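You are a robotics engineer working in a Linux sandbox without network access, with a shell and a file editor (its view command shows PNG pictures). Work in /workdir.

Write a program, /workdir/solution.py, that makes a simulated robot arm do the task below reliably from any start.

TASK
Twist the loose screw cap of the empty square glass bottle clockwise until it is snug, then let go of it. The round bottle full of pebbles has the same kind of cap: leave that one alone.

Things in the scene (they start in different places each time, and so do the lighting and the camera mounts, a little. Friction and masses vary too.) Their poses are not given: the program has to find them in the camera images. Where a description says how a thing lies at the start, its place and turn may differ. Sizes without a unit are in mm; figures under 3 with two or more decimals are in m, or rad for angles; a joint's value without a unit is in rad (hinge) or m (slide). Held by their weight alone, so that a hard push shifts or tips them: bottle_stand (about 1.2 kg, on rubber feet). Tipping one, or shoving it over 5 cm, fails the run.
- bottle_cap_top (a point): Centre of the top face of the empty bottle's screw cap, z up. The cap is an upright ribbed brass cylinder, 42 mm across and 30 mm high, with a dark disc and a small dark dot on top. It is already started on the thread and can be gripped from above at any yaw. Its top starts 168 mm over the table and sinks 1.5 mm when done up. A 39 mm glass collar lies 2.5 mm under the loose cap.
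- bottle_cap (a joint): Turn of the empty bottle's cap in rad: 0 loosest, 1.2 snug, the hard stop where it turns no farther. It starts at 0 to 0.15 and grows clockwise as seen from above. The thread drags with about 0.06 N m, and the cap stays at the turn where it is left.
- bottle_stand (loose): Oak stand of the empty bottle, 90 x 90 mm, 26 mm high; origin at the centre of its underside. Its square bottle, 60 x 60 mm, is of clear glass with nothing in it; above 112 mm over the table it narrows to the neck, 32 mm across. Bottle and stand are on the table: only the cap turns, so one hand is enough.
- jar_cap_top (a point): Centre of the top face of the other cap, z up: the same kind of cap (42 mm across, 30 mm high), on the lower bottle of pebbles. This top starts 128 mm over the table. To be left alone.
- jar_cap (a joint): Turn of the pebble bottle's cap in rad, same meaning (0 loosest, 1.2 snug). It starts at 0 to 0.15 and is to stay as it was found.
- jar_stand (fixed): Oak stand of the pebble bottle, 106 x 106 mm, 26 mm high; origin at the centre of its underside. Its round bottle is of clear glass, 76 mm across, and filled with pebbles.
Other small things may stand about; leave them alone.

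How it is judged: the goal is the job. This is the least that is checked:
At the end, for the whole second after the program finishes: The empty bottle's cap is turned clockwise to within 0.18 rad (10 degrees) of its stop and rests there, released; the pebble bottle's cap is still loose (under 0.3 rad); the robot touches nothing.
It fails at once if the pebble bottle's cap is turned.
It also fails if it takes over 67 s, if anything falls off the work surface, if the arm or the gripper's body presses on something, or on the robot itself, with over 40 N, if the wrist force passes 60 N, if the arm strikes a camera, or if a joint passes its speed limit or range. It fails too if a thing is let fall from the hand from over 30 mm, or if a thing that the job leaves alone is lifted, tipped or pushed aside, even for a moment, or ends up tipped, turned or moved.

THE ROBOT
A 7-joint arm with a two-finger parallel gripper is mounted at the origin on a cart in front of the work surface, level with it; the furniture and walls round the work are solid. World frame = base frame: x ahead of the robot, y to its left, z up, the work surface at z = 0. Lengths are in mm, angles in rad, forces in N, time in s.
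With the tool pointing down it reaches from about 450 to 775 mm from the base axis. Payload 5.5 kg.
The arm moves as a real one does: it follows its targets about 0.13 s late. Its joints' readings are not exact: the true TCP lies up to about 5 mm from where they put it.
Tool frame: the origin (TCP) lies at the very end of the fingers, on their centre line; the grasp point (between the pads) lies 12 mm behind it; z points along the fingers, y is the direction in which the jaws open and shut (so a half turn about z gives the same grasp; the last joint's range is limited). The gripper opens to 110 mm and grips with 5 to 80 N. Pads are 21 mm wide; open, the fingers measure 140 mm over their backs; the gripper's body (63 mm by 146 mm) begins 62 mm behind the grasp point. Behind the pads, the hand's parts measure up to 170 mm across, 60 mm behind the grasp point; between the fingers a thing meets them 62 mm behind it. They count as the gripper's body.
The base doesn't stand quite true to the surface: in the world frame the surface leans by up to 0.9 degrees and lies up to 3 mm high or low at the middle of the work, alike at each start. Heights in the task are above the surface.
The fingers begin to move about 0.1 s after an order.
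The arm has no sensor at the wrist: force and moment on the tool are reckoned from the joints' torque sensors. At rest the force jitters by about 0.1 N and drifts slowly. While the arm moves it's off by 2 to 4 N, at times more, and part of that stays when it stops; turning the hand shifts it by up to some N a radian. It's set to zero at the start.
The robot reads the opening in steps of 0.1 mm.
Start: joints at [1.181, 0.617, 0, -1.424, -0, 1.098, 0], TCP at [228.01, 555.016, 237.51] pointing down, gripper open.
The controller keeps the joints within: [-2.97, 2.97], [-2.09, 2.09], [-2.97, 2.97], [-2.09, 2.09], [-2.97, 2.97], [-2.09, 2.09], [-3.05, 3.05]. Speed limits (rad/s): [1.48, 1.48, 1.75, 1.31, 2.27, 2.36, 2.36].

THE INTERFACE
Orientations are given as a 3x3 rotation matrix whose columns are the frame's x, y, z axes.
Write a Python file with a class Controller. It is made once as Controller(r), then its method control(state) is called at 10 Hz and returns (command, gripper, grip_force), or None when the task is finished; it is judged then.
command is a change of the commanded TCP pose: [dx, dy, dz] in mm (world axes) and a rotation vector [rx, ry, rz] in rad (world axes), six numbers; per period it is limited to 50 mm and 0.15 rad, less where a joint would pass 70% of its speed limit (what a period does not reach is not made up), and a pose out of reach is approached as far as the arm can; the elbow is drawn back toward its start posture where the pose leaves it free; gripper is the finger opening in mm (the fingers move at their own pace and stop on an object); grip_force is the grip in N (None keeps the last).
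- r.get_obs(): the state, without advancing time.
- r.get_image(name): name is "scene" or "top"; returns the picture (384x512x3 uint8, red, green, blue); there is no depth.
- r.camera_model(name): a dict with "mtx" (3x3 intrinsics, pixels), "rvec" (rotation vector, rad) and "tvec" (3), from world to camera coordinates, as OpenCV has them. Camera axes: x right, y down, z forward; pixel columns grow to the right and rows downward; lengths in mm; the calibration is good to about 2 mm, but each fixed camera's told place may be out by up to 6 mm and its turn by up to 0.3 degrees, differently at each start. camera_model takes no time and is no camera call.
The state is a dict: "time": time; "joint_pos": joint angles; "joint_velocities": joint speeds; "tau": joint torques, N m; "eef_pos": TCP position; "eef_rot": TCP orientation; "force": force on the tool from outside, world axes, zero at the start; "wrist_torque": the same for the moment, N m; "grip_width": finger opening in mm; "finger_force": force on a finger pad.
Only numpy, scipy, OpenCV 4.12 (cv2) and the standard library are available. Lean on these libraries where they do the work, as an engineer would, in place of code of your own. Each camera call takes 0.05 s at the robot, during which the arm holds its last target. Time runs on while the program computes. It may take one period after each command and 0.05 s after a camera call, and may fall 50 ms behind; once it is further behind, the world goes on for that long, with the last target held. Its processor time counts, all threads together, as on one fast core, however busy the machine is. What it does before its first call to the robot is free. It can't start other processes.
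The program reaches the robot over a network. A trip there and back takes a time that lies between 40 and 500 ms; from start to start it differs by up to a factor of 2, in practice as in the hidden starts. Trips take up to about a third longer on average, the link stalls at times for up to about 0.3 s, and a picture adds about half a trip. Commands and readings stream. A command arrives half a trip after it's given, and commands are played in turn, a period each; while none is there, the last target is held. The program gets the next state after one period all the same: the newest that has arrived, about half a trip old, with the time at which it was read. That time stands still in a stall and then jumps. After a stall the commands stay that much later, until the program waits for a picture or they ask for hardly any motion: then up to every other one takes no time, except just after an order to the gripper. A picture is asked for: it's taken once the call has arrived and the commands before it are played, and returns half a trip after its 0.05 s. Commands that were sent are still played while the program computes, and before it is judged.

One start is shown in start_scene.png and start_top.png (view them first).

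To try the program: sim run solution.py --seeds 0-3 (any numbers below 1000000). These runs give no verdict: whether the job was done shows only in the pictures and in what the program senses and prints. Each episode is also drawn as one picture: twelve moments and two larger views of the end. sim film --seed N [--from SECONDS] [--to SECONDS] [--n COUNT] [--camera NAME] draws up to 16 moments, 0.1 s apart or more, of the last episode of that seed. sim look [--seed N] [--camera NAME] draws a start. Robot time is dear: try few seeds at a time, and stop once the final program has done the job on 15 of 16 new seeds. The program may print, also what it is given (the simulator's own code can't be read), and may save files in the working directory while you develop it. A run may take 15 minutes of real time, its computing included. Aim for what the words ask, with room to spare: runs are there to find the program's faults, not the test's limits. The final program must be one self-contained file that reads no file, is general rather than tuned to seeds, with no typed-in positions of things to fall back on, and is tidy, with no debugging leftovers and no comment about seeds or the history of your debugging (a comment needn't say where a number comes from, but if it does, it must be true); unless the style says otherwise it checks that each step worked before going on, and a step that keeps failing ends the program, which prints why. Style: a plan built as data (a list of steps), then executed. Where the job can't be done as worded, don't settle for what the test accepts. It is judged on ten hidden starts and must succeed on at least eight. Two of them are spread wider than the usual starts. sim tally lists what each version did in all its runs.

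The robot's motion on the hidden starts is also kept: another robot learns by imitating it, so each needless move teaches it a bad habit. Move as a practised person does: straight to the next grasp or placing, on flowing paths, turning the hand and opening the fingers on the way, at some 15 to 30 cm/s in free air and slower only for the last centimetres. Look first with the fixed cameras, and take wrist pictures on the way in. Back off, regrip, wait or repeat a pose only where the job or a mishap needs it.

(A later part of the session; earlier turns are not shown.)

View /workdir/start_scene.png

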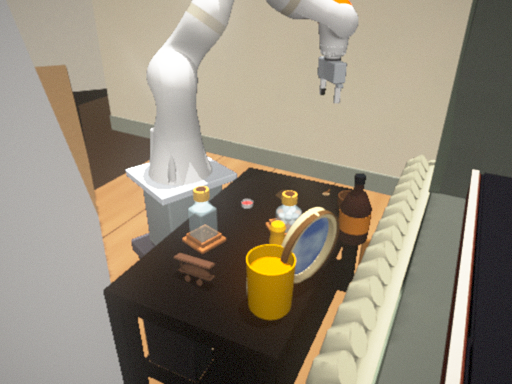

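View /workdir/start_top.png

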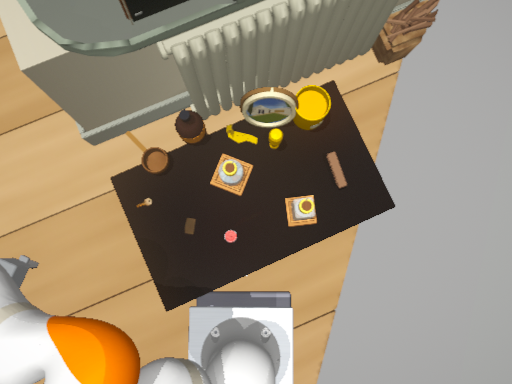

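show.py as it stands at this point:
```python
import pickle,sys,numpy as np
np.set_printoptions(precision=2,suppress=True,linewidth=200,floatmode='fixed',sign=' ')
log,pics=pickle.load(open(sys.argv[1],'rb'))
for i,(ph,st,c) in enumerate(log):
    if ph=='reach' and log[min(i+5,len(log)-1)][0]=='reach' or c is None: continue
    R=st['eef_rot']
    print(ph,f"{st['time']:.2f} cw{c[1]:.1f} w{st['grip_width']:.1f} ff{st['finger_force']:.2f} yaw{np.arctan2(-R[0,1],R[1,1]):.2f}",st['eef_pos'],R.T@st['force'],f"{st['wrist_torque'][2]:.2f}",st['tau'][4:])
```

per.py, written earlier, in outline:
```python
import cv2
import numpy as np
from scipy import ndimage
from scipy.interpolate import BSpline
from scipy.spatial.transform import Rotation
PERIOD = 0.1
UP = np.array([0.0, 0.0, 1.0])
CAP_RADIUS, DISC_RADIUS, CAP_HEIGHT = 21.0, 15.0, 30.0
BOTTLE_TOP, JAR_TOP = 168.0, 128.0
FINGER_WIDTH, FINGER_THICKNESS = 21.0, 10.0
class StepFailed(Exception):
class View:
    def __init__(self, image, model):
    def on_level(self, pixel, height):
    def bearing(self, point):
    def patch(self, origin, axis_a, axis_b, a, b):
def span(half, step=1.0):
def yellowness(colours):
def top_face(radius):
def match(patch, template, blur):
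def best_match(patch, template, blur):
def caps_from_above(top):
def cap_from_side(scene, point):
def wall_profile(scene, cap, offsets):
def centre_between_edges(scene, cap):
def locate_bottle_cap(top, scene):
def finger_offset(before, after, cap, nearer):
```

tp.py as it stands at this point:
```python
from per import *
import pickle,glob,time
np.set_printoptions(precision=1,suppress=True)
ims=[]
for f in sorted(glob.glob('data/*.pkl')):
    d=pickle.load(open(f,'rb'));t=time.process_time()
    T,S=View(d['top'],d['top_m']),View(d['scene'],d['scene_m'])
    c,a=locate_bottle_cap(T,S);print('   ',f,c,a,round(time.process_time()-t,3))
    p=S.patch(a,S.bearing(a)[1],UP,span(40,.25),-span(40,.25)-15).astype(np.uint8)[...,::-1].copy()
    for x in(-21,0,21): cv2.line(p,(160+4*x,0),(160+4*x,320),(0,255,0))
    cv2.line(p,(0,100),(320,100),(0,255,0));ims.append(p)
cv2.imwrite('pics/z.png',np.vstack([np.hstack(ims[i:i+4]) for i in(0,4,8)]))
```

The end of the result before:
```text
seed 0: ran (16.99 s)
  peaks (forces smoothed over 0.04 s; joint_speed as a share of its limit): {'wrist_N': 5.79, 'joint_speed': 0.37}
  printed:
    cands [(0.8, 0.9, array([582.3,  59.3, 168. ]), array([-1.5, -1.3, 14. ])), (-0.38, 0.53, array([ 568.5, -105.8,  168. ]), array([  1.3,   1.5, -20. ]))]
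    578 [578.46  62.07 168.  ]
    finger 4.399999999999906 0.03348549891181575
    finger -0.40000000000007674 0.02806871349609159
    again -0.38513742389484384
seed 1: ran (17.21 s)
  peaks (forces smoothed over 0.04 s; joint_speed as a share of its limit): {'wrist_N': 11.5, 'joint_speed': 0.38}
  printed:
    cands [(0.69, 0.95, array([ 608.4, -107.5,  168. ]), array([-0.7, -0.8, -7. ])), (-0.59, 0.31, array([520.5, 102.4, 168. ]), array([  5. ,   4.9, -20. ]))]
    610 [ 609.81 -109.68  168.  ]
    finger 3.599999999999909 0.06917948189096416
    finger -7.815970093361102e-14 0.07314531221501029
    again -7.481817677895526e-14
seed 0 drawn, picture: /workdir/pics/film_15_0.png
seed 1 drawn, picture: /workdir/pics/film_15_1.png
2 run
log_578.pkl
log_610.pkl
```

```bash
cd /workdir; python3 show.py log_578.pkl | head -96; python3 show.py log_610.pkl | head -96
```

View /workdir/pics/film_15_1.png

```text
reach 3.08 cw76.0 w76.1 ff0.00 yaw0.73 [ 577.21   64.94  207.27] [-0.67 -3.20  0.80] 0.07 [-0.68  0.48  0.35]
reach 3.17 cw76.0 w76.1 ff0.00 yaw0.73 [ 578.23   62.63  191.56] [-0.52 -0.87 -0.12] 0.04 [-0.57  0.48  0.12]
reach 3.27 cw76.0 w76.0 ff0.00 yaw0.73 [ 578.45   62.19  178.43] [-0.63 -0.06 -0.48] 0.03 [-0.73  0.38  0.06]
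reach 3.37 cw76.0 w76.0 ff0.00 yaw0.73 [ 578.48   62.09  168.68] [ 1.40 -2.46  1.26] -0.03 [-0.09  0.32 -0.03]
reach 3.48 cw76.0 w76.0 ff0.00 yaw0.73 [ 578.45   62.06  159.03] [-0.80  0.37 -0.17] 0.03 [-0.78  0.25  0.06]
align 3.58 cw72.0 w76.0 ff0.00 yaw0.73 [ 578.45   62.06  153.20] [-0.36 -0.16  1.43] 0.01 [-0.65  0.21  0.02]
align 3.94 cw68.0 w76.0 ff0.00 yaw0.73 [ 578.45   62.04  144.10] [ 0.13 -1.16  0.36] 0.00 [-0.26  0.18 -0.01]
align 4.05 cw64.0 w76.0 ff0.00 yaw0.73 [ 578.29   61.98  144.01] [-0.74 -0.24  0.39] 0.03 [-0.90  0.14  0.07]
align 4.15 cw64.0 w72.5 ff0.00 yaw0.73 [ 577.56   61.26  144.00] [-1.80 -0.43  0.03] 0.09 [-0.75  0.50  0.07]
align 4.24 cw64.0 w68.7 ff0.00 yaw0.73 [ 576.66   60.45  143.99] [-1.73 -2.22  0.09] 0.11 [-0.36  0.83  0.10]
align 4.33 cw64.0 w64.8 ff0.00 yaw0.73 [ 575.81   59.68  144.00] [-0.96 -1.07  2.59] 0.07 [-0.58  0.43  0.10]
align 4.44 cw64.0 w64.0 ff0.00 yaw0.73 [ 575.43   59.33  144.00] [-0.67 -1.30  3.11] 0.05 [-0.51  0.32  0.06]
align 4.54 cw64.0 w64.0 ff0.00 yaw0.73 [ 575.35   59.27  144.00] [-0.61 -1.40  2.28] 0.06 [-0.45  0.40  0.05]
close 4.64 cw64.0 w64.0 ff0.00 yaw0.73 [ 575.33   59.26  144.00] [-0.48 -1.45  2.31] 0.04 [-0.43  0.29  0.01]
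close 4.96 cw63.0 w64.0 ff0.00 yaw0.73 [ 575.33   59.23  144.00] [-0.47 -1.21  2.51] 0.04 [-0.39  0.28  0.01]
close 5.04 cw62.0 w64.0 ff0.00 yaw0.73 [ 575.32   59.30  144.00] [-0.32 -1.25  2.20] 0.03 [-0.70  0.32  0.08]
close 5.15 cw61.0 w64.0 ff0.00 yaw0.73 [ 575.33   59.26  144.00] [-0.08 -1.23  2.17] 0.02 [-0.48  0.21  0.03]
close 5.23 cw60.0 w63.2 ff0.00 yaw0.73 [ 575.33   59.26  144.00] [ 0.01 -1.36  1.91] 0.02 [-0.41  0.19  0.03]
close 5.35 cw59.0 w62.1 ff0.00 yaw0.73 [ 575.33   59.25  144.00] [-0.20 -1.22  1.93] 0.02 [-0.39  0.19  0.02]
close 5.45 cw58.0 w61.2 ff0.00 yaw0.73 [ 575.33   59.25  144.00] [-0.00 -1.30  1.96] 0.02 [-0.38  0.18  0.01]
close 5.56 cw57.0 w60.1 ff0.00 yaw0.73 [ 575.33   59.26  144.00] [-0.04 -1.39  2.01] 0.01 [-0.37  0.18  0.01]
close 5.65 cw56.0 w59.2 ff0.00 yaw0.73 [ 575.33   59.25  144.00] [ 0.06 -1.20  2.03] 0.02 [-0.38  0.19 -0.00]
close 5.76 cw55.0 w58.2 ff0.00 yaw0.73 [ 575.33   59.25  144.00] [-0.02 -1.36  2.12] 0.02 [-0.40  0.17  0.01]
close 5.86 cw54.0 w57.2 ff0.00 yaw0.73 [ 575.33   59.25  144.00] [-0.15 -1.24  2.12] 0.02 [-0.40  0.20  0.02]
close 5.95 cw53.0 w56.3 ff0.00 yaw0.73 [ 575.33   59.26  144.00] [-0.02 -1.45  2.25] 0.01 [-0.36  0.21  0.03]
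close 6.06 cw52.0 w55.2 ff0.00 yaw0.73 [ 575.33   59.25  144.00] [-0.06 -1.30  2.19] 0.02 [-0.37  0.18  0.02]
close 6.16 cw51.0 w54.2 ff0.00 yaw0.73 [ 575.33   59.25  144.00] [-0.13 -1.25  2.25] 0.02 [-0.40  0.17  0.02]
close 6.24 cw50.0 w53.3 ff0.00 yaw0.73 [ 575.33   59.25  144.00] [-0.15 -1.15  2.36] 0.02 [-0.38  0.19  0.02]
close 6.36 cw49.0 w52.2 ff0.00 yaw0.73 [ 575.33   59.26  144.00] [-0.18 -1.36  2.33] 0.02 [-0.39  0.22  0.02]
close 6.45 cw48.0 w51.2 ff0.00 yaw0.73 [ 575.33   59.25  144.00] [-0.14 -1.28  2.22] 0.02 [-0.40  0.21  0.03]
close 6.55 cw47.0 w50.2 ff0.00 yaw0.73 [ 575.33   59.25  144.00] [-0.11 -1.34  2.14] 0.02 [-0.40  0.19  0.03]
close 6.66 cw46.0 w49.2 ff0.00 yaw0.73 [ 575.33   59.25  144.00] [-0.21 -1.16  2.10] 0.02 [-0.40  0.23  0.03]
close 6.75 cw45.0 w48.3 ff0.00 yaw0.73 [ 575.33   59.25  144.00] [-0.31 -1.18  1.98] 0.02 [-0.46  0.22  0.04]
close 6.84 cw44.0 w47.3 ff0.00 yaw0.73 [ 575.33   59.25  144.00] [-0.16 -1.03  2.32] 0.02 [-0.44  0.18  0.03]
close 6.95 cw43.0 w46.3 ff0.00 yaw0.73 [ 575.33   59.25  144.00] [-0.18 -1.00  2.11] 0.02 [-0.48  0.18  0.00]
close 7.05 cw42.0 w45.2 ff0.00 yaw0.73 [ 575.33   59.25  144.00] [-0.14 -1.14  2.19] 0.03 [-0.44  0.17  0.02]
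close 7.16 cw41.0 w44.2 ff0.00 yaw0.73 [ 575.33   59.26  144.00] [-0.20 -0.97  2.14] 0.02 [-0.48  0.18  0.01]
close 7.24 cw40.0 w43.3 ff1.18 yaw0.73 [ 575.43   59.17  144.03] [-1.13 -3.67  2.72] 0.06 [-0.12  0.80  0.07]
close 7.35 cw39.0 w42.3 ff1.77 yaw0.73 [ 575.55   59.06  144.09] [-0.29 -5.31  1.43] 0.03 [ 0.31  0.89  0.04]
close 7.45 cw38.0 w41.8 ff5.00 yaw0.73 [ 575.58   59.02  144.11] [-0.11 -6.02  1.45] 0.03 [ 0.41  0.99  0.03]
close 7.55 cw37.0 w41.8 ff5.00 yaw0.73 [ 575.58   59.02  144.11] [-0.23 -5.84  1.34] 0.03 [ 0.36  1.05  0.04]
close 7.64 cw36.0 w41.8 ff5.00 yaw0.73 [ 575.58   59.02  144.12] [-0.42 -5.90  1.41] 0.04 [ 0.37  1.06  0.06]
close 7.74 cw36.0 w41.8 ff5.00 yaw0.73 [ 575.58   59.02  144.12] [-0.46 -5.88  1.58] 0.05 [ 0.34  1.07  0.08]
close 7.86 cw36.0 w41.8 ff8.00 yaw0.73 [ 575.58   59.03  144.11] [-0.41 -5.94  1.55] 0.04 [ 0.36  1.08  0.07]
close 7.95 cw36.0 w41.8 ff8.00 yaw0.73 [ 575.59   59.02  144.12] [-0.55 -5.95  1.56] 0.05 [ 0.35  1.09  0.05]
close 8.05 cw36.0 w41.8 ff8.00 yaw0.73 [ 575.58   59.02  144.11] [-0.68 -5.89  1.64] 0.06 [ 0.36  1.12  0.07]
close 8.16 cw36.0 w41.8 ff8.00 yaw0.73 [ 575.58   59.02  144.11] [-0.60 -5.97  1.49] 0.05 [ 0.34  1.12  0.08]
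close 8.26 cw36.0 w41.8 ff8.00 yaw0.73 [ 575.58   59.02  144.11] [-0.68 -6.03  1.44] 0.05 [ 0.36  1.10  0.06]
close 8.35 cw36.0 w41.8 ff8.00 yaw0.73 [ 575.59   59.03  144.12] [-0.41 -5.95  1.29] 0.05 [ 0.38  1.07  0.07]
turn 8.45 cw36.0 w41.8 ff8.00 yaw0.73 [ 575.58   59.02  144.12] [-0.58 -5.87  1.25] 0.04 [ 0.35  1.05  0.05]
turn 8.78 cw36.0 w41.8 ff8.00 yaw0.73 [ 575.58   59.00  144.11] [-0.56 -6.16  1.41] 0.05 [ 0.40  1.08  0.06]
turn 8.88 cw36.0 w41.8 ff8.00 yaw0.72 [ 575.58   59.04  144.11] [-1.25 -4.87  0.98] 0.15 [ 1.09  1.06  1.27]
turn 8.98 cw36.0 w41.8 ff8.00 yaw0.69 [ 575.58   59.02  144.07] [ 0.17 -5.68 -1.35] 0.08 [ 0.83  0.88  0.51]
turn 9.06 cw36.0 w41.8 ff8.00 yaw0.66 [ 575.57   59.02  144.03] [ 0.85 -4.33 -0.07] 0.03 [ 0.45  0.45  0.22]
turn 9.18 cw36.0 w41.8 ff8.00 yaw0.60 [ 575.55   59.02  143.96] [-2.45 -5.04 -1.97] 0.18 [ 0.28  1.37  0.25]
turn 9.28 cw36.0 w41.8 ff8.00 yaw0.55 [ 575.56   59.01  143.90] [-1.91 -6.12 -2.47] 0.17 [ 0.60  1.31  0.22]
turn 9.38 cw36.0 w41.8 ff8.00 yaw0.50 [ 575.55   59.01  143.84] [-2.92 -5.71  1.44] 0.20 [ 0.39  1.40  0.23]
turn 9.45 cw36.0 w41.8 ff8.00 yaw0.46 [ 575.55   59.00  143.81] [-1.41 -5.98 -0.28] 0.12 [ 0.57  1.04  0.16]
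turn 9.57 cw36.0 w41.8 ff8.00 yaw0.40 [ 575.54   59.00  143.74] [-1.36 -5.91 -0.54] 0.12 [ 0.61  0.95  0.17]
turn 9.68 cw36.0 w41.8 ff8.00 yaw0.35 [ 575.53   59.00  143.67] [-1.48 -8.72 -1.33] 0.17 [ 1.29  1.20  0.21]
turn 9.78 cw36.0 w41.8 ff8.00 yaw0.30 [ 575.53   59.00  143.61] [-2.45 -8.21 -0.28] 0.18 [ 1.17  1.30  0.23]
turn 9.88 cw36.0 w41.8 ff8.00 yaw0.25 [ 575.52   58.99  143.56] [-3.44 -7.57 -0.99] 0.22 [ 1.13  1.43  0.27]
turn 9.99 cw36.0 w41.8 ff8.00 yaw0.19 [ 575.52   58.99  143.49] [-2.30 -8.15  0.21] 0.16 [ 1.28  1.00  0.22]
turn 10.08 cw36.0 w41.8 ff8.00 yaw0.15 [ 575.52   58.98  143.44] [-5.00 -4.91 -0.41] 0.23 [ 0.58  1.60  0.28]
turn 10.18 cw36.0 w41.8 ff8.00 yaw0.10 [ 575.52   58.99  143.39] [-5.79 -8.54  1.07] 0.31 [ 1.42  1.89  0.38]
turn 10.28 cw36.0 w41.8 ff8.00 yaw0.05 [ 575.50   58.98  143.33] [-5.96 -8.61  0.29] 0.32 [ 1.57  1.78  0.37]
turn 10.38 cw36.0 w41.8 ff8.00 yaw-0.00 [ 575.50   58.98  143.28] [-5.23 -5.99 -0.22] 0.24 [ 0.95  1.45  0.29]
turn 10.48 cw36.0 w41.8 ff8.00 yaw-0.05 [ 575.49   58.97  143.21] [-5.49 -5.13  0.34] 0.24 [ 0.82  1.46  0.29]
turn 10.58 cw36.0 w41.8 ff8.00 yaw-0.10 [ 575.49   58.98  143.16] [-6.52 -6.88 -0.29] 0.30 [ 1.35  1.64  0.38]
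turn 10.66 cw36.0 w41.8 ff8.00 yaw-0.14 [ 575.48   58.97  143.12] [-8.42 -8.42  0.15] 0.41 [ 1.84  2.02  0.46]
turn 10.78 cw36.0 w41.8 ff8.00 yaw-0.20 [ 575.47   58.97  143.05] [-5.63 -7.02 -0.65] 0.26 [ 1.47  1.15  0.31]
turn 10.88 cw36.0 w41.8 ff8.00 yaw-0.25 [ 575.47   58.97  142.99] [-6.92 -6.17 -0.47] 0.30 [ 1.43  1.50  0.35]
turn 10.98 cw36.0 w41.8 ff8.00 yaw-0.30 [ 575.46   58.97  142.93] [-8.72 -7.21  1.89] 0.40 [ 1.82  1.80  0.45]
turn 11.09 cw36.0 w41.8 ff8.00 yaw-0.35 [ 575.39   58.99  142.83] [-3.57 -6.05  3.52] 0.39 [ 1.50  0.72  0.56]
turn 11.18 cw36.0 w41.8 ff8.00 yaw-0.40 [ 575.32   59.19  142.78] [-5.91 -4.82  1.96] 0.62 [ 1.34  1.13  0.77]
turn 11.28 cw36.0 w41.8 ff8.00 yaw-0.45 [ 575.34   59.25  142.76] [-5.09 -4.77  0.61] 0.60 [ 1.24  0.79  0.67]
turn 11.38 cw36.0 w41.8 ff8.00 yaw-0.50 [ 575.36   59.27  142.74] [-4.81 -3.37 -2.65] 0.59 [ 1.03  0.76  0.64]
turn 11.48 cw36.0 w41.8 ff8.00 yaw-0.55 [ 575.39   59.28  142.72] [-6.26 -4.68 -1.29] 0.70 [ 1.52  0.93  0.75]
turn 11.58 cw36.0 w41.8 ff8.00 yaw-0.60 [ 575.41   59.29  142.69] [-6.90 -2.80 -1.78] 0.69 [ 1.24  1.26  0.74]
turn 11.68 cw36.0 w41.8 ff8.00 yaw-0.64 [ 575.41   59.29  142.63] [-7.81 -3.72 -2.95] 0.76 [ 0.60  1.23 -0.45]
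turn 11.78 cw36.0 w41.8 ff8.00 yaw-0.66 [ 575.44   59.29  142.62] [-8.76 -3.15 -2.28] 0.77 [ 1.33  1.50  0.34]
turn 11.88 cw36.0 w41.8 ff8.00 yaw-0.67 [ 575.44   59.29  142.62] [-8.76 -3.09 -1.84] 0.79 [ 1.61  1.62  0.68]
turn 11.98 cw36.0 w41.8 ff8.00 yaw-0.67 [ 575.43   59.29  142.61] [-9.06 -2.53 -1.63] 0.80 [ 1.65  1.70  0.77]
turn 12.08 cw36.0 w41.8 ff8.00 yaw-0.67 [ 575.43   59.30  142.61] [-8.99 -2.66 -1.49] 0.80 [ 1.67  1.73  0.78]
turn 12.18 cw36.0 w41.8 ff8.00 yaw-0.67 [ 575.44   59.30  142.61] [-9.04 -2.65 -1.32] 0.79 [ 1.65  1.72  0.81]
open 12.27 cw76.0 w41.8 ff8.00 yaw-0.67 [ 575.43   59.30  142.61] [-8.91 -2.70 -1.24] 0.79 [ 1.63  1.67  0.78]
open 12.59 cw76.0 w41.8 ff8.00 yaw-0.67 [ 575.43   59.30  142.61] [-8.67 -2.19 -1.11] 0.79 [ 1.74  1.72  0.75]
open 12.71 cw76.0 w41.8 ff8.00 yaw-0.67 [ 575.44   59.32  142.61] [-9.01 -2.06 -1.26] 0.79 [ 1.17  1.72  0.88]
open 12.80 cw76.0 w63.9 ff0.00 yaw-0.67 [ 575.34   59.26  142.52] [-8.66 -1.50  1.63] 0.41 [ 0.99  1.79  0.44]
open 12.91 cw76.0 w74.7 ff0.00 yaw-0.67 [ 575.32   59.26  142.49] [-8.82 -1.87  1.38] 0.42 [ 1.21  1.75  0.43]
open 13.00 cw76.0 w75.9 ff0.00 yaw-0.67 [ 575.33   59.25  142.50] [-8.99 -1.78  1.34] 0.43 [ 1.29  1.76  0.42]
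open 13.12 cw76.0 w76.0 ff0.00 yaw-0.67 [ 575.32   59.25  142.49] [-9.02 -1.74  1.28] 0.43 [ 1.30  1.79  0.42]
open 13.20 cw76.0 w76.0 ff0.00 yaw-0.67 [ 575.33   59.25  142.50] [-8.99 -1.75  1.15] 0.43 [ 1.35  1.75  0.42]
open 13.30 cw76.0 w76.0 ff0.00 yaw-0.67 [ 575.33   59.25  142.49] [-9.06 -2.12  1.57] 0.44 [ 1.40  1.73  0.42]
open 13.40 cw76.0 w76.0 ff0.00 yaw-0.67 [ 575.33   59.26  142.50] [-8.73 -2.16  1.28] 0.43 [ 1.36  1.64  0.44]
open 13.50 cw76.0 w76.0 ff0.00 yaw-0.67 [ 575.19   59.26  143.32] [-7.58 -2.14  3.09] 0.37 [ 0.81  2.18  0.42]
reach 3.58 cw76.0 w76.1 ff0.00 yaw0.86 [ 609.44 -108.53  196.73] [-0.87  1.39  1.04] -0.20 [-1.20 -0.11 -0.09]
reach 3.69 cw76.0 w76.0 ff0.00 yaw0.86 [ 609.73 -109.47  181.60] [ 0.23  0.23  2.02] -0.02 [-0.80  0.13 -0.02]
reach 3.79 cw76.0 w76.0 ff0.00 yaw0.86 [ 609.79 -109.64  170.43] [-0.18  1.53  0.04] -0.13 [-0.81 -0.10 -0.10]
reach 3.88 cw76.0 w76.0 ff0.00 yaw0.86 [ 609.79 -109.67  162.95] [-0.01  1.36 -0.79] -0.10 [-0.70 -0.17 -0.09]
reach 3.99 cw76.0 w76.0 ff0.00 yaw0.86 [ 609.78 -109.68  154.76] [ 1.31  1.61  0.32] -0.10 [-0.62 -0.25 -0.06]
align 4.08 cw72.0 w76.0 ff0.00 yaw0.86 [ 609.79 -109.68  149.79] [-2.14  1.98  2.46] -0.21 [-1.22  0.05 -0.20]
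align 4.36 cw68.0 w76.0 ff0.00 yaw0.86 [ 609.78 -109.69  144.14] [ 0.12  2.60  0.72] -0.20 [-0.81 -0.32 -0.22]
align 4.46 cw64.0 w74.4 ff0.00 yaw0.86 [ 609.59 -109.90  144.03] [ 0.84  1.62  0.32] -0.11 [-0.85 -0.27 -0.10]
align 4.57 cw64.0 w70.7 ff0.00 yaw0.86 [ 608.98 -110.63  144.01] [-0.38  1.12  1.31] -0.09 [-0.86 -0.08 -0.10]
align 4.67 cw64.0 w66.8 ff0.00 yaw0.86 [ 608.28 -111.44  144.00] [ 0.05  1.78  0.01] -0.14 [-0.78 -0.26 -0.14]
align 4.76 cw64.0 w64.4 ff0.00 yaw0.86 [ 607.78 -112.04  144.00] [-0.45  1.71 -0.46] -0.16 [-0.80 -0.22 -0.16]
align 4.86 cw64.0 w64.0 ff0.00 yaw0.86 [ 607.62 -112.22  144.00] [-0.96  1.11 -1.08] -0.11 [-0.74 -0.15 -0.13]
align 4.97 cw64.0 w64.0 ff0.00 yaw0.86 [ 607.58 -112.26  144.00] [-0.58  1.03 -0.96] -0.09 [-0.70 -0.17 -0.09]
close 5.07 cw64.0 w64.0 ff0.00 yaw0.86 [ 607.58 -112.27  144.01] [-0.55  0.95 -1.19] -0.09 [-0.70 -0.18 -0.09]
close 5.33 cw63.0 w64.0 ff0.00 yaw0.86 [ 607.57 -112.27  144.00] [-0.81  1.14 -1.44] -0.11 [-0.69 -0.19 -0.13]
close 5.42 cw62.0 w64.0 ff0.00 yaw0.86 [ 607.58 -112.26  144.00] [-0.78  1.05 -1.37] -0.10 [-0.89 -0.21 -0.09]
close 5.53 cw61.0 w63.6 ff0.00 yaw0.86 [ 607.57 -112.27  144.00] [-0.75  0.98 -1.49] -0.10 [-0.71 -0.18 -0.11]
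close 5.62 cw60.0 w63.1 ff0.00 yaw0.86 [ 607.57 -112.27  144.00] [-0.64  1.16 -1.47] -0.11 [-0.74 -0.24 -0.08]
close 5.72 cw59.0 w61.9 ff0.00 yaw0.86 [ 607.57 -112.27  144.00] [-0.62  1.21 -1.54] -0.11 [-0.72 -0.24 -0.13]
close 5.82 cw58.0 w61.1 ff0.00 yaw0.86 [ 607.57 -112.27  144.00] [-0.59  1.11 -1.43] -0.11 [-0.72 -0.26 -0.11]
close 5.92 cw57.0 w60.1 ff0.00 yaw0.86 [ 607.57 -112.27  144.00] [-0.43  1.12 -1.52] -0.12 [-0.74 -0.22 -0.14]
close 6.02 cw56.0 w59.2 ff0.00 yaw0.86 [ 607.57 -112.27  144.00] [-0.58  1.32 -1.44] -0.11 [-0.71 -0.24 -0.11]
close 6.12 cw55.0 w58.0 ff0.00 yaw0.86 [ 607.58 -112.26  144.01] [-0.58  1.27 -1.47] -0.11 [-0.73 -0.24 -0.12]
close 6.22 cw54.0 w57.0 ff0.00 yaw0.86 [ 607.57 -112.27  144.00] [-0.58  1.37 -1.53] -0.12 [-0.72 -0.28 -0.12]
close 6.33 cw53.0 w56.0 ff0.00 yaw0.86 [ 607.58 -112.26  144.00] [-0.50  1.51 -1.55] -0.14 [-0.75 -0.28 -0.14]
close 6.42 cw52.0 w54.9 ff0.00 yaw0.86 [ 607.57 -112.27  144.00] [-0.51  1.59 -1.57] -0.14 [-0.74 -0.32 -0.14]
close 6.53 cw51.0 w53.9 ff0.00 yaw0.86 [ 607.57 -112.28  144.00] [-0.37  1.37 -1.45] -0.12 [-0.73 -0.27 -0.11]
close 6.62 cw50.0 w52.9 ff0.00 yaw0.86 [ 607.57 -112.28  144.00] [-0.65  1.58 -1.56] -0.13 [-0.74 -0.28 -0.12]
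close 6.72 cw49.0 w51.9 ff0.00 yaw0.86 [ 607.57 -112.27  144.00] [-0.48  1.48 -1.71] -0.14 [-0.73 -0.28 -0.13]
close 6.83 cw48.0 w51.0 ff0.00 yaw0.86 [ 607.57 -112.27  144.01] [-0.58  1.57 -1.73] -0.14 [-0.74 -0.29 -0.11]
close 6.92 cw47.0 w50.0 ff1.09 yaw0.86 [ 607.65 -112.33  144.03] [-1.10 -1.00 -1.47] -0.10 [-0.58  0.24 -0.09]
close 7.03 cw46.0 w49.0 ff2.00 yaw0.86 [ 607.76 -112.44  144.09] [-1.40 -3.57 -2.40] -0.07 [-0.31  0.77 -0.06]
close 7.12 cw45.0 w48.2 ff1.94 yaw0.86 [ 607.87 -112.48  144.16] [-0.94 -3.42 -2.95] -0.04 [-0.27  0.90 -0.03]
close 7.22 cw44.0 w47.0 ff2.71 yaw0.86 [ 607.99 -112.50  144.24] [-0.91 -5.20 -4.12] -0.02 [-0.16  1.20 -0.02]
close 7.32 cw43.0 w46.2 ff2.63 yaw0.86 [ 608.10 -112.52  144.32] [-0.87 -4.36 -5.37] -0.05 [-0.19  1.24 -0.03]
close 7.42 cw42.0 w45.0 ff3.40 yaw0.86 [ 608.21 -112.55  144.40] [-0.58 -6.11 -6.93] -0.01 [-0.03  1.56  0.03]
close 7.53 cw41.0 w44.0 ff3.74 yaw0.86 [ 608.32 -112.58  144.48] [-0.85 -5.87 -8.19] -0.08 [-0.07  1.66 -0.08]
close 7.62 cw40.0 w43.0 ff4.08 yaw0.86 [ 608.42 -112.60  144.56] [-1.79 -7.17 -9.00] -0.04 [-0.06  2.03 -0.01]
close 7.72 cw39.0 w42.0 ff4.24 yaw0.86 [ 608.48 -112.60  144.59] [-2.44 -8.07 -9.99] 0.01 [-0.06  2.25  0.02]
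close 7.81 cw38.0 w41.9 ff5.03 yaw0.86 [ 608.45 -112.58  144.57] [-2.55 -7.19 -9.67] 0.02 [-0.12  2.07  0.03]
close 7.92 cw37.0 w41.9 ff5.03 yaw0.86 [ 608.45 -112.57  144.57] [-2.34 -7.11 -9.66] 0.01 [-0.10  2.07  0.03]
close 8.03 cw36.0 w41.9 ff5.03 yaw0.86 [ 608.45 -112.57  144.57] [-2.39 -7.12 -9.72] 0.02 [-0.10  2.10  0.04]
close 8.11 cw36.0 w41.9 ff5.03 yaw0.86 [ 608.46 -112.57  144.58] [-2.42 -7.26 -9.77] 0.02 [-0.09  2.09  0.01]
close 8.22 cw36.0 w41.8 ff8.03 yaw0.86 [ 608.46 -112.58  144.58] [ -2.68  -7.29 -10.16] 0.01 [-0.13  2.13  0.02]
close 8.32 cw36.0 w41.8 ff8.03 yaw0.86 [ 608.47 -112.58  144.58] [-2.67 -7.27 -9.97] 0.01 [-0.11  2.11  0.03]
close 8.43 cw36.0 w41.8 ff8.03 yaw0.86 [ 608.46 -112.58  144.58] [ -2.58  -7.28 -10.00] 0.01 [-0.11  2.12  0.02]
close 8.53 cw36.0 w41.8 ff8.03 yaw0.86 [ 608.47 -112.58  144.58] [-2.75 -7.21 -9.99] 0.01 [-0.13  2.10 -0.02]
close 8.62 cw36.0 w41.8 ff8.03 yaw0.86 [ 608.47 -112.58  144.58] [ -2.71  -7.43 -10.12] 0.00 [-0.09  2.09  0.02]
close 8.72 cw36.0 w41.8 ff8.03 yaw0.86 [ 608.46 -112.59  144.58] [ -2.80  -7.20 -10.05] -0.00 [-0.13  2.07  0.01]
turn 8.82 cw36.0 w41.8 ff8.03 yaw0.86 [ 608.46 -112.59  144.57] [ -2.67  -7.13 -10.19] -0.01 [-0.11  2.07  0.02]
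turn 9.10 cw36.0 w41.8 ff8.03 yaw0.86 [ 608.46 -112.60  144.58] [ -2.56  -7.11 -10.14] 0.00 [-0.07  2.10  0.01]
turn 9.21 cw36.0 w41.8 ff8.03 yaw0.85 [ 608.46 -112.58  144.57] [ -3.13  -6.41 -10.19] -0.03 [ 0.54  2.01  0.92]
turn 9.31 cw36.0 w41.8 ff8.03 yaw0.81 [ 608.46 -112.59  144.52] [-4.18 -4.42 -7.51] -0.20 [-0.40  2.01  0.17]
turn 9.41 cw36.0 w41.8 ff8.03 yaw0.76 [ 608.44 -112.58  144.46] [-3.17 -5.63 -6.42] -0.06 [-0.35  2.13  0.07]
turn 9.51 cw36.0 w41.8 ff8.03 yaw0.71 [ 608.43 -112.59  144.41] [-3.72 -5.54 -9.23] -0.06 [-0.29  1.95  0.01]
turn 9.61 cw36.0 w41.8 ff8.03 yaw0.66 [ 608.42 -112.59  144.35] [-3.27 -5.04 -9.16] -0.07 [-0.26  1.83 -0.01]
turn 9.70 cw36.0 w41.8 ff8.03 yaw0.62 [ 608.41 -112.59  144.28] [-4.43 -4.38 -8.35] -0.13 [-0.45  1.90 -0.06]
turn 9.81 cw36.0 w41.8 ff8.03 yaw0.56 [ 608.41 -112.59  144.23] [-1.41 -4.20 -7.91] -0.04 [-0.12  1.57  0.01]
turn 9.91 cw36.0 w41.8 ff8.03 yaw0.51 [ 608.40 -112.59  144.17] [-1.46 -3.31 -7.08] -0.10 [-0.25  1.51 -0.06]
turn 10.00 cw36.0 w41.8 ff8.03 yaw0.47 [ 608.39 -112.59  144.11] [-3.57 -4.56 -6.27] -0.02 [-0.26  1.95  0.03]
turn 10.10 cw36.0 w41.8 ff8.03 yaw0.42 [ 608.38 -112.59  144.05] [-3.20 -4.48 -7.47] 0.01 [-0.14  1.77  0.07]
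turn 10.21 cw36.0 w41.8 ff8.03 yaw0.36 [ 608.37 -112.59  143.99] [-3.86 -5.84 -4.98] 0.14 [ 0.01  2.14  0.20]
turn 10.29 cw36.0 w41.8 ff8.02 yaw0.32 [ 608.37 -112.59  143.94] [-3.79 -3.35 -6.66] -0.04 [-0.31  1.70  0.01]
turn 10.41 cw36.0 w41.8 ff8.02 yaw0.26 [ 608.36 -112.59  143.87] [-3.31 -4.19 -7.50] 0.09 [-0.06  1.66  0.11]
turn 10.51 cw36.0 w41.8 ff8.02 yaw0.21 [ 608.35 -112.59  143.81] [-4.63 -1.67 -7.05] -0.12 [-0.53  1.64 -0.07]
turn 10.61 cw36.0 w41.8 ff8.02 yaw0.16 [ 608.34 -112.58  143.75] [-5.49 -3.86 -4.69] 0.06 [-0.21  2.12  0.12]
turn 10.71 cw36.0 w41.8 ff8.02 yaw0.11 [ 608.33 -112.58  143.70] [-3.38 -3.13 -6.37] 0.09 [-0.13  1.58  0.13]
turn 10.81 cw36.0 w41.8 ff8.02 yaw0.06 [ 608.32 -112.58  143.63] [-4.43 -2.47 -6.19] 0.03 [-0.30  1.68  0.10]
turn 10.90 cw36.0 w41.8 ff8.02 yaw0.02 [ 608.32 -112.57  143.58] [-3.82 -1.88 -6.24] 0.03 [-0.31  1.57  0.10]
turn 11.01 cw36.0 w41.8 ff8.02 yaw-0.04 [ 608.32 -112.56  143.52] [-4.14 -1.43 -6.31] 0.02 [-0.36  1.56  0.07]
turn 11.11 cw36.0 w41.8 ff8.02 yaw-0.09 [ 608.31 -112.56  143.46] [-2.56 -0.96 -4.01] 0.06 [-0.33  1.47  0.09]
turn 11.21 cw36.0 w41.8 ff8.01 yaw-0.14 [ 608.30 -112.56  143.40] [-2.25 -2.84 -5.95] 0.24 [-0.01  1.32  0.30]
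turn 11.31 cw36.0 w41.8 ff8.01 yaw-0.19 [ 608.30 -112.55  143.35] [-2.97 -1.37 -5.66] 0.14 [-0.25  1.36  0.19]
turn 11.41 cw36.0 w41.8 ff8.01 yaw-0.24 [ 608.29 -112.54  143.28] [-2.06 -0.50 -7.23] 0.13 [-0.40  1.06  0.16]
turn 11.49 cw36.0 w41.8 ff8.01 yaw-0.28 [ 608.29 -112.54  143.24] [-3.69 -0.66 -6.01] 0.13 [-0.36  1.40  0.16]
turn 11.60 cw36.0 w41.8 ff8.01 yaw-0.33 [ 608.29 -112.54  143.18] [-1.31  0.56 -4.72] 0.14 [-0.46  1.16  0.17]
turn 11.71 cw36.0 w41.8 ff8.01 yaw-0.39 [ 607.95 -112.64  142.99] [ 2.80 -5.09 -1.42] 0.35 [ 0.83 -0.23  0.41]
turn 11.81 cw36.0 w41.8 ff7.99 yaw-0.44 [ 607.52 -112.48  142.61] [ 4.47 -3.71  0.41] 0.54 [ 0.16 -0.86  0.56]
turn 11.91 cw36.0 w41.8 ff7.99 yaw-0.49 [ 607.57 -112.30  142.56] [ 4.48  0.15  0.34] 0.40 [-0.48 -0.59  0.45]
turn 12.01 cw36.0 w41.8 ff8.00 yaw-0.52 [ 607.60 -112.32  142.55] [ 4.36 -1.21 -0.83] 0.49 [-1.20 -0.68 -0.49]
turn 12.11 cw36.0 w41.8 ff8.00 yaw-0.54 [ 607.62 -112.25  142.54] [ 4.37 -1.56 -1.65] 0.55 [-0.55 -0.75  0.24]
turn 12.19 cw36.0 w41.8 ff8.00 yaw-0.54 [ 607.62 -112.25  142.54] [ 4.29 -0.79 -1.25] 0.51 [-0.47 -0.69  0.42]
turn 12.30 cw36.0 w41.8 ff8.00 yaw-0.54 [ 607.63 -112.25  142.54] [ 4.72 -0.72 -2.00] 0.52 [-0.42 -0.78  0.50]
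turn 12.41 cw36.0 w41.8 ff7.99 yaw-0.54 [ 607.62 -112.24  142.54] [ 4.65 -1.03 -1.79] 0.54 [-0.39 -0.77  0.54]
turn 12.51 cw36.0 w41.8 ff7.99 yaw-0.54 [ 607.62 -112.24  142.54] [ 4.66 -0.89 -2.02] 0.54 [-0.45 -0.80  0.52]
open 12.61 cw76.0 w41.8 ff7.99 yaw-0.54 [ 607.62 -112.23  142.53] [ 4.81 -0.73 -2.09] 0.53 [-0.45 -0.82  0.51]
open 12.89 cw76.0 w41.8 ff7.99 yaw-0.54 [ 607.62 -112.23  142.53] [ 4.87 -0.69 -1.86] 0.53 [-0.60 -0.85  0.56]
open 12.99 cw76.0 w46.6 ff0.00 yaw-0.54 [ 607.60 -112.24  142.52] [ 4.61 -1.51 -1.38] 0.24 [-0.62 -0.86  0.19]
open 13.09 cw76.0 w71.0 ff0.00 yaw-0.54 [ 607.57 -112.26  142.50] [ 4.66 -1.41 -1.55] 0.23 [-0.51 -0.90  0.25]
open 13.18 cw76.0 w75.2 ff0.00 yaw-0.54 [ 607.58 -112.27  142.50] [ 4.77 -1.72 -1.66] 0.26 [-0.51 -0.90  0.28]
open 13.28 cw76.0 w76.0 ff0.00 yaw-0.54 [ 607.57 -112.26  142.50] [ 4.77 -1.50 -1.83] 0.24 [-0.51 -0.88  0.24]
open 13.38 cw76.0 w76.0 ff0.00 yaw-0.54 [ 607.58 -112.26  142.50] [ 4.75 -1.50 -1.90] 0.24 [-0.46 -0.91  0.24]
open 13.49 cw76.0 w76.0 ff0.00 yaw-0.54 [ 607.57 -112.27  142.50] [ 4.71 -1.42 -1.96] 0.23 [-0.52 -0.91  0.25]
open 13.59 cw76.0 w76.0 ff0.00 yaw-0.54 [ 607.57 -112.27  142.50] [ 4.53 -1.49 -2.05] 0.23 [-0.51 -0.88  0.22]
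open 13.69 cw76.0 w76.0 ff0.00 yaw-0.54 [ 607.57 -112.27  142.50] [ 4.69 -1.36 -1.87] 0.23 [-0.52 -0.90  0.23]
open 13.78 cw76.0 w76.0 ff0.00 yaw-0.54 [ 607.37 -112.20  145.28] [ 5.13 -1.01  4.63] 0.20 [-0.68 -0.03  0.23]
```

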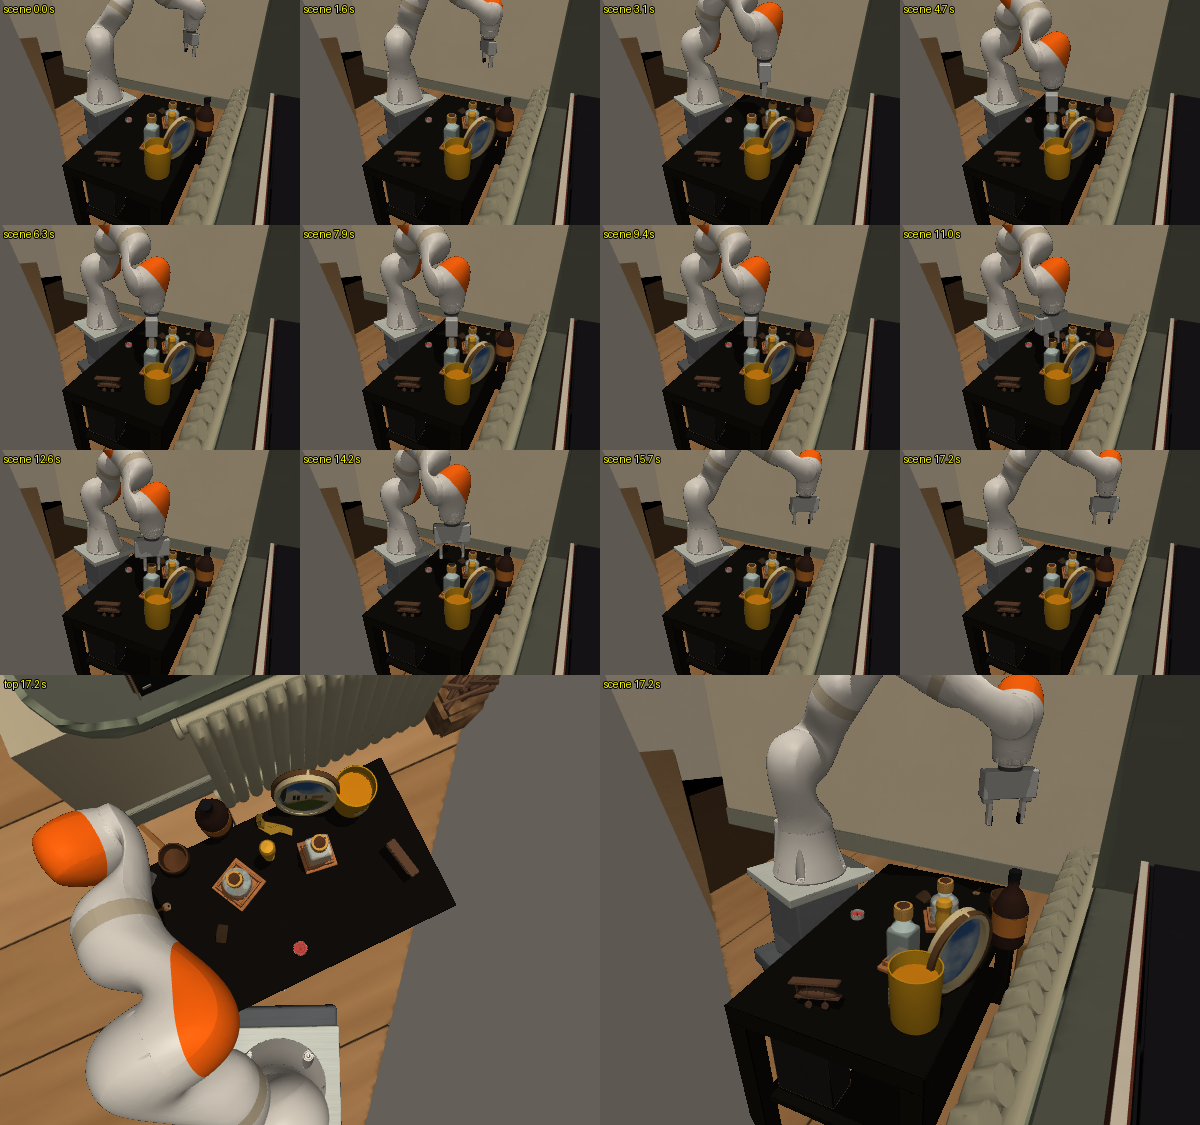

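```bash
cd /workdir; cat > v2.py <<'E'
from per import *
import per,pickle,sys
per.DBG=lambda *a:None
rows=[]
for f in sys.argv[1:]:
    log,pics=pickle.load(open(f,'rb'));V=[View(i,m) for n,i,m in pics]
    c,a=locate_bottle_cap(V[0],V[1]);row=[]
    for v in(V[0],V[-1]): row.append(v.patch(c,-np.eye(3)[1],-np.eye(3)[0],span(75,.5),span(75,.5)))
    for v in V[2:-1]: row.append(v.patch(a,v.bearing(a)[1],UP,span(75,.5),-span(75,.5)-15))
    rows.append(np.hstack(row))
cv2.imwrite('pics/z.png',np.vstack(rows)[...,::-1].astype(np.uint8))
E
python3 v2.py log_578.pkl log_610.pkl
```

View /workdir/pics/z.png

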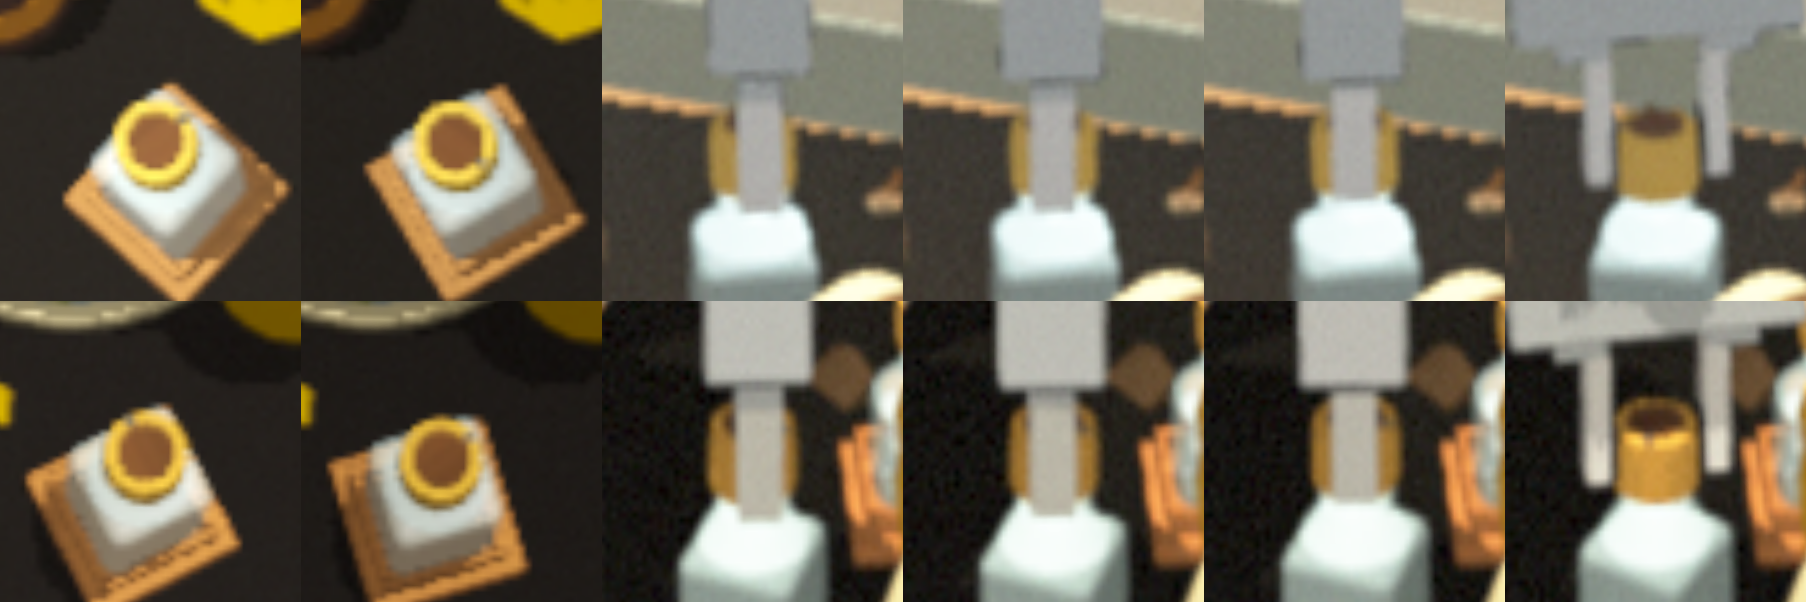

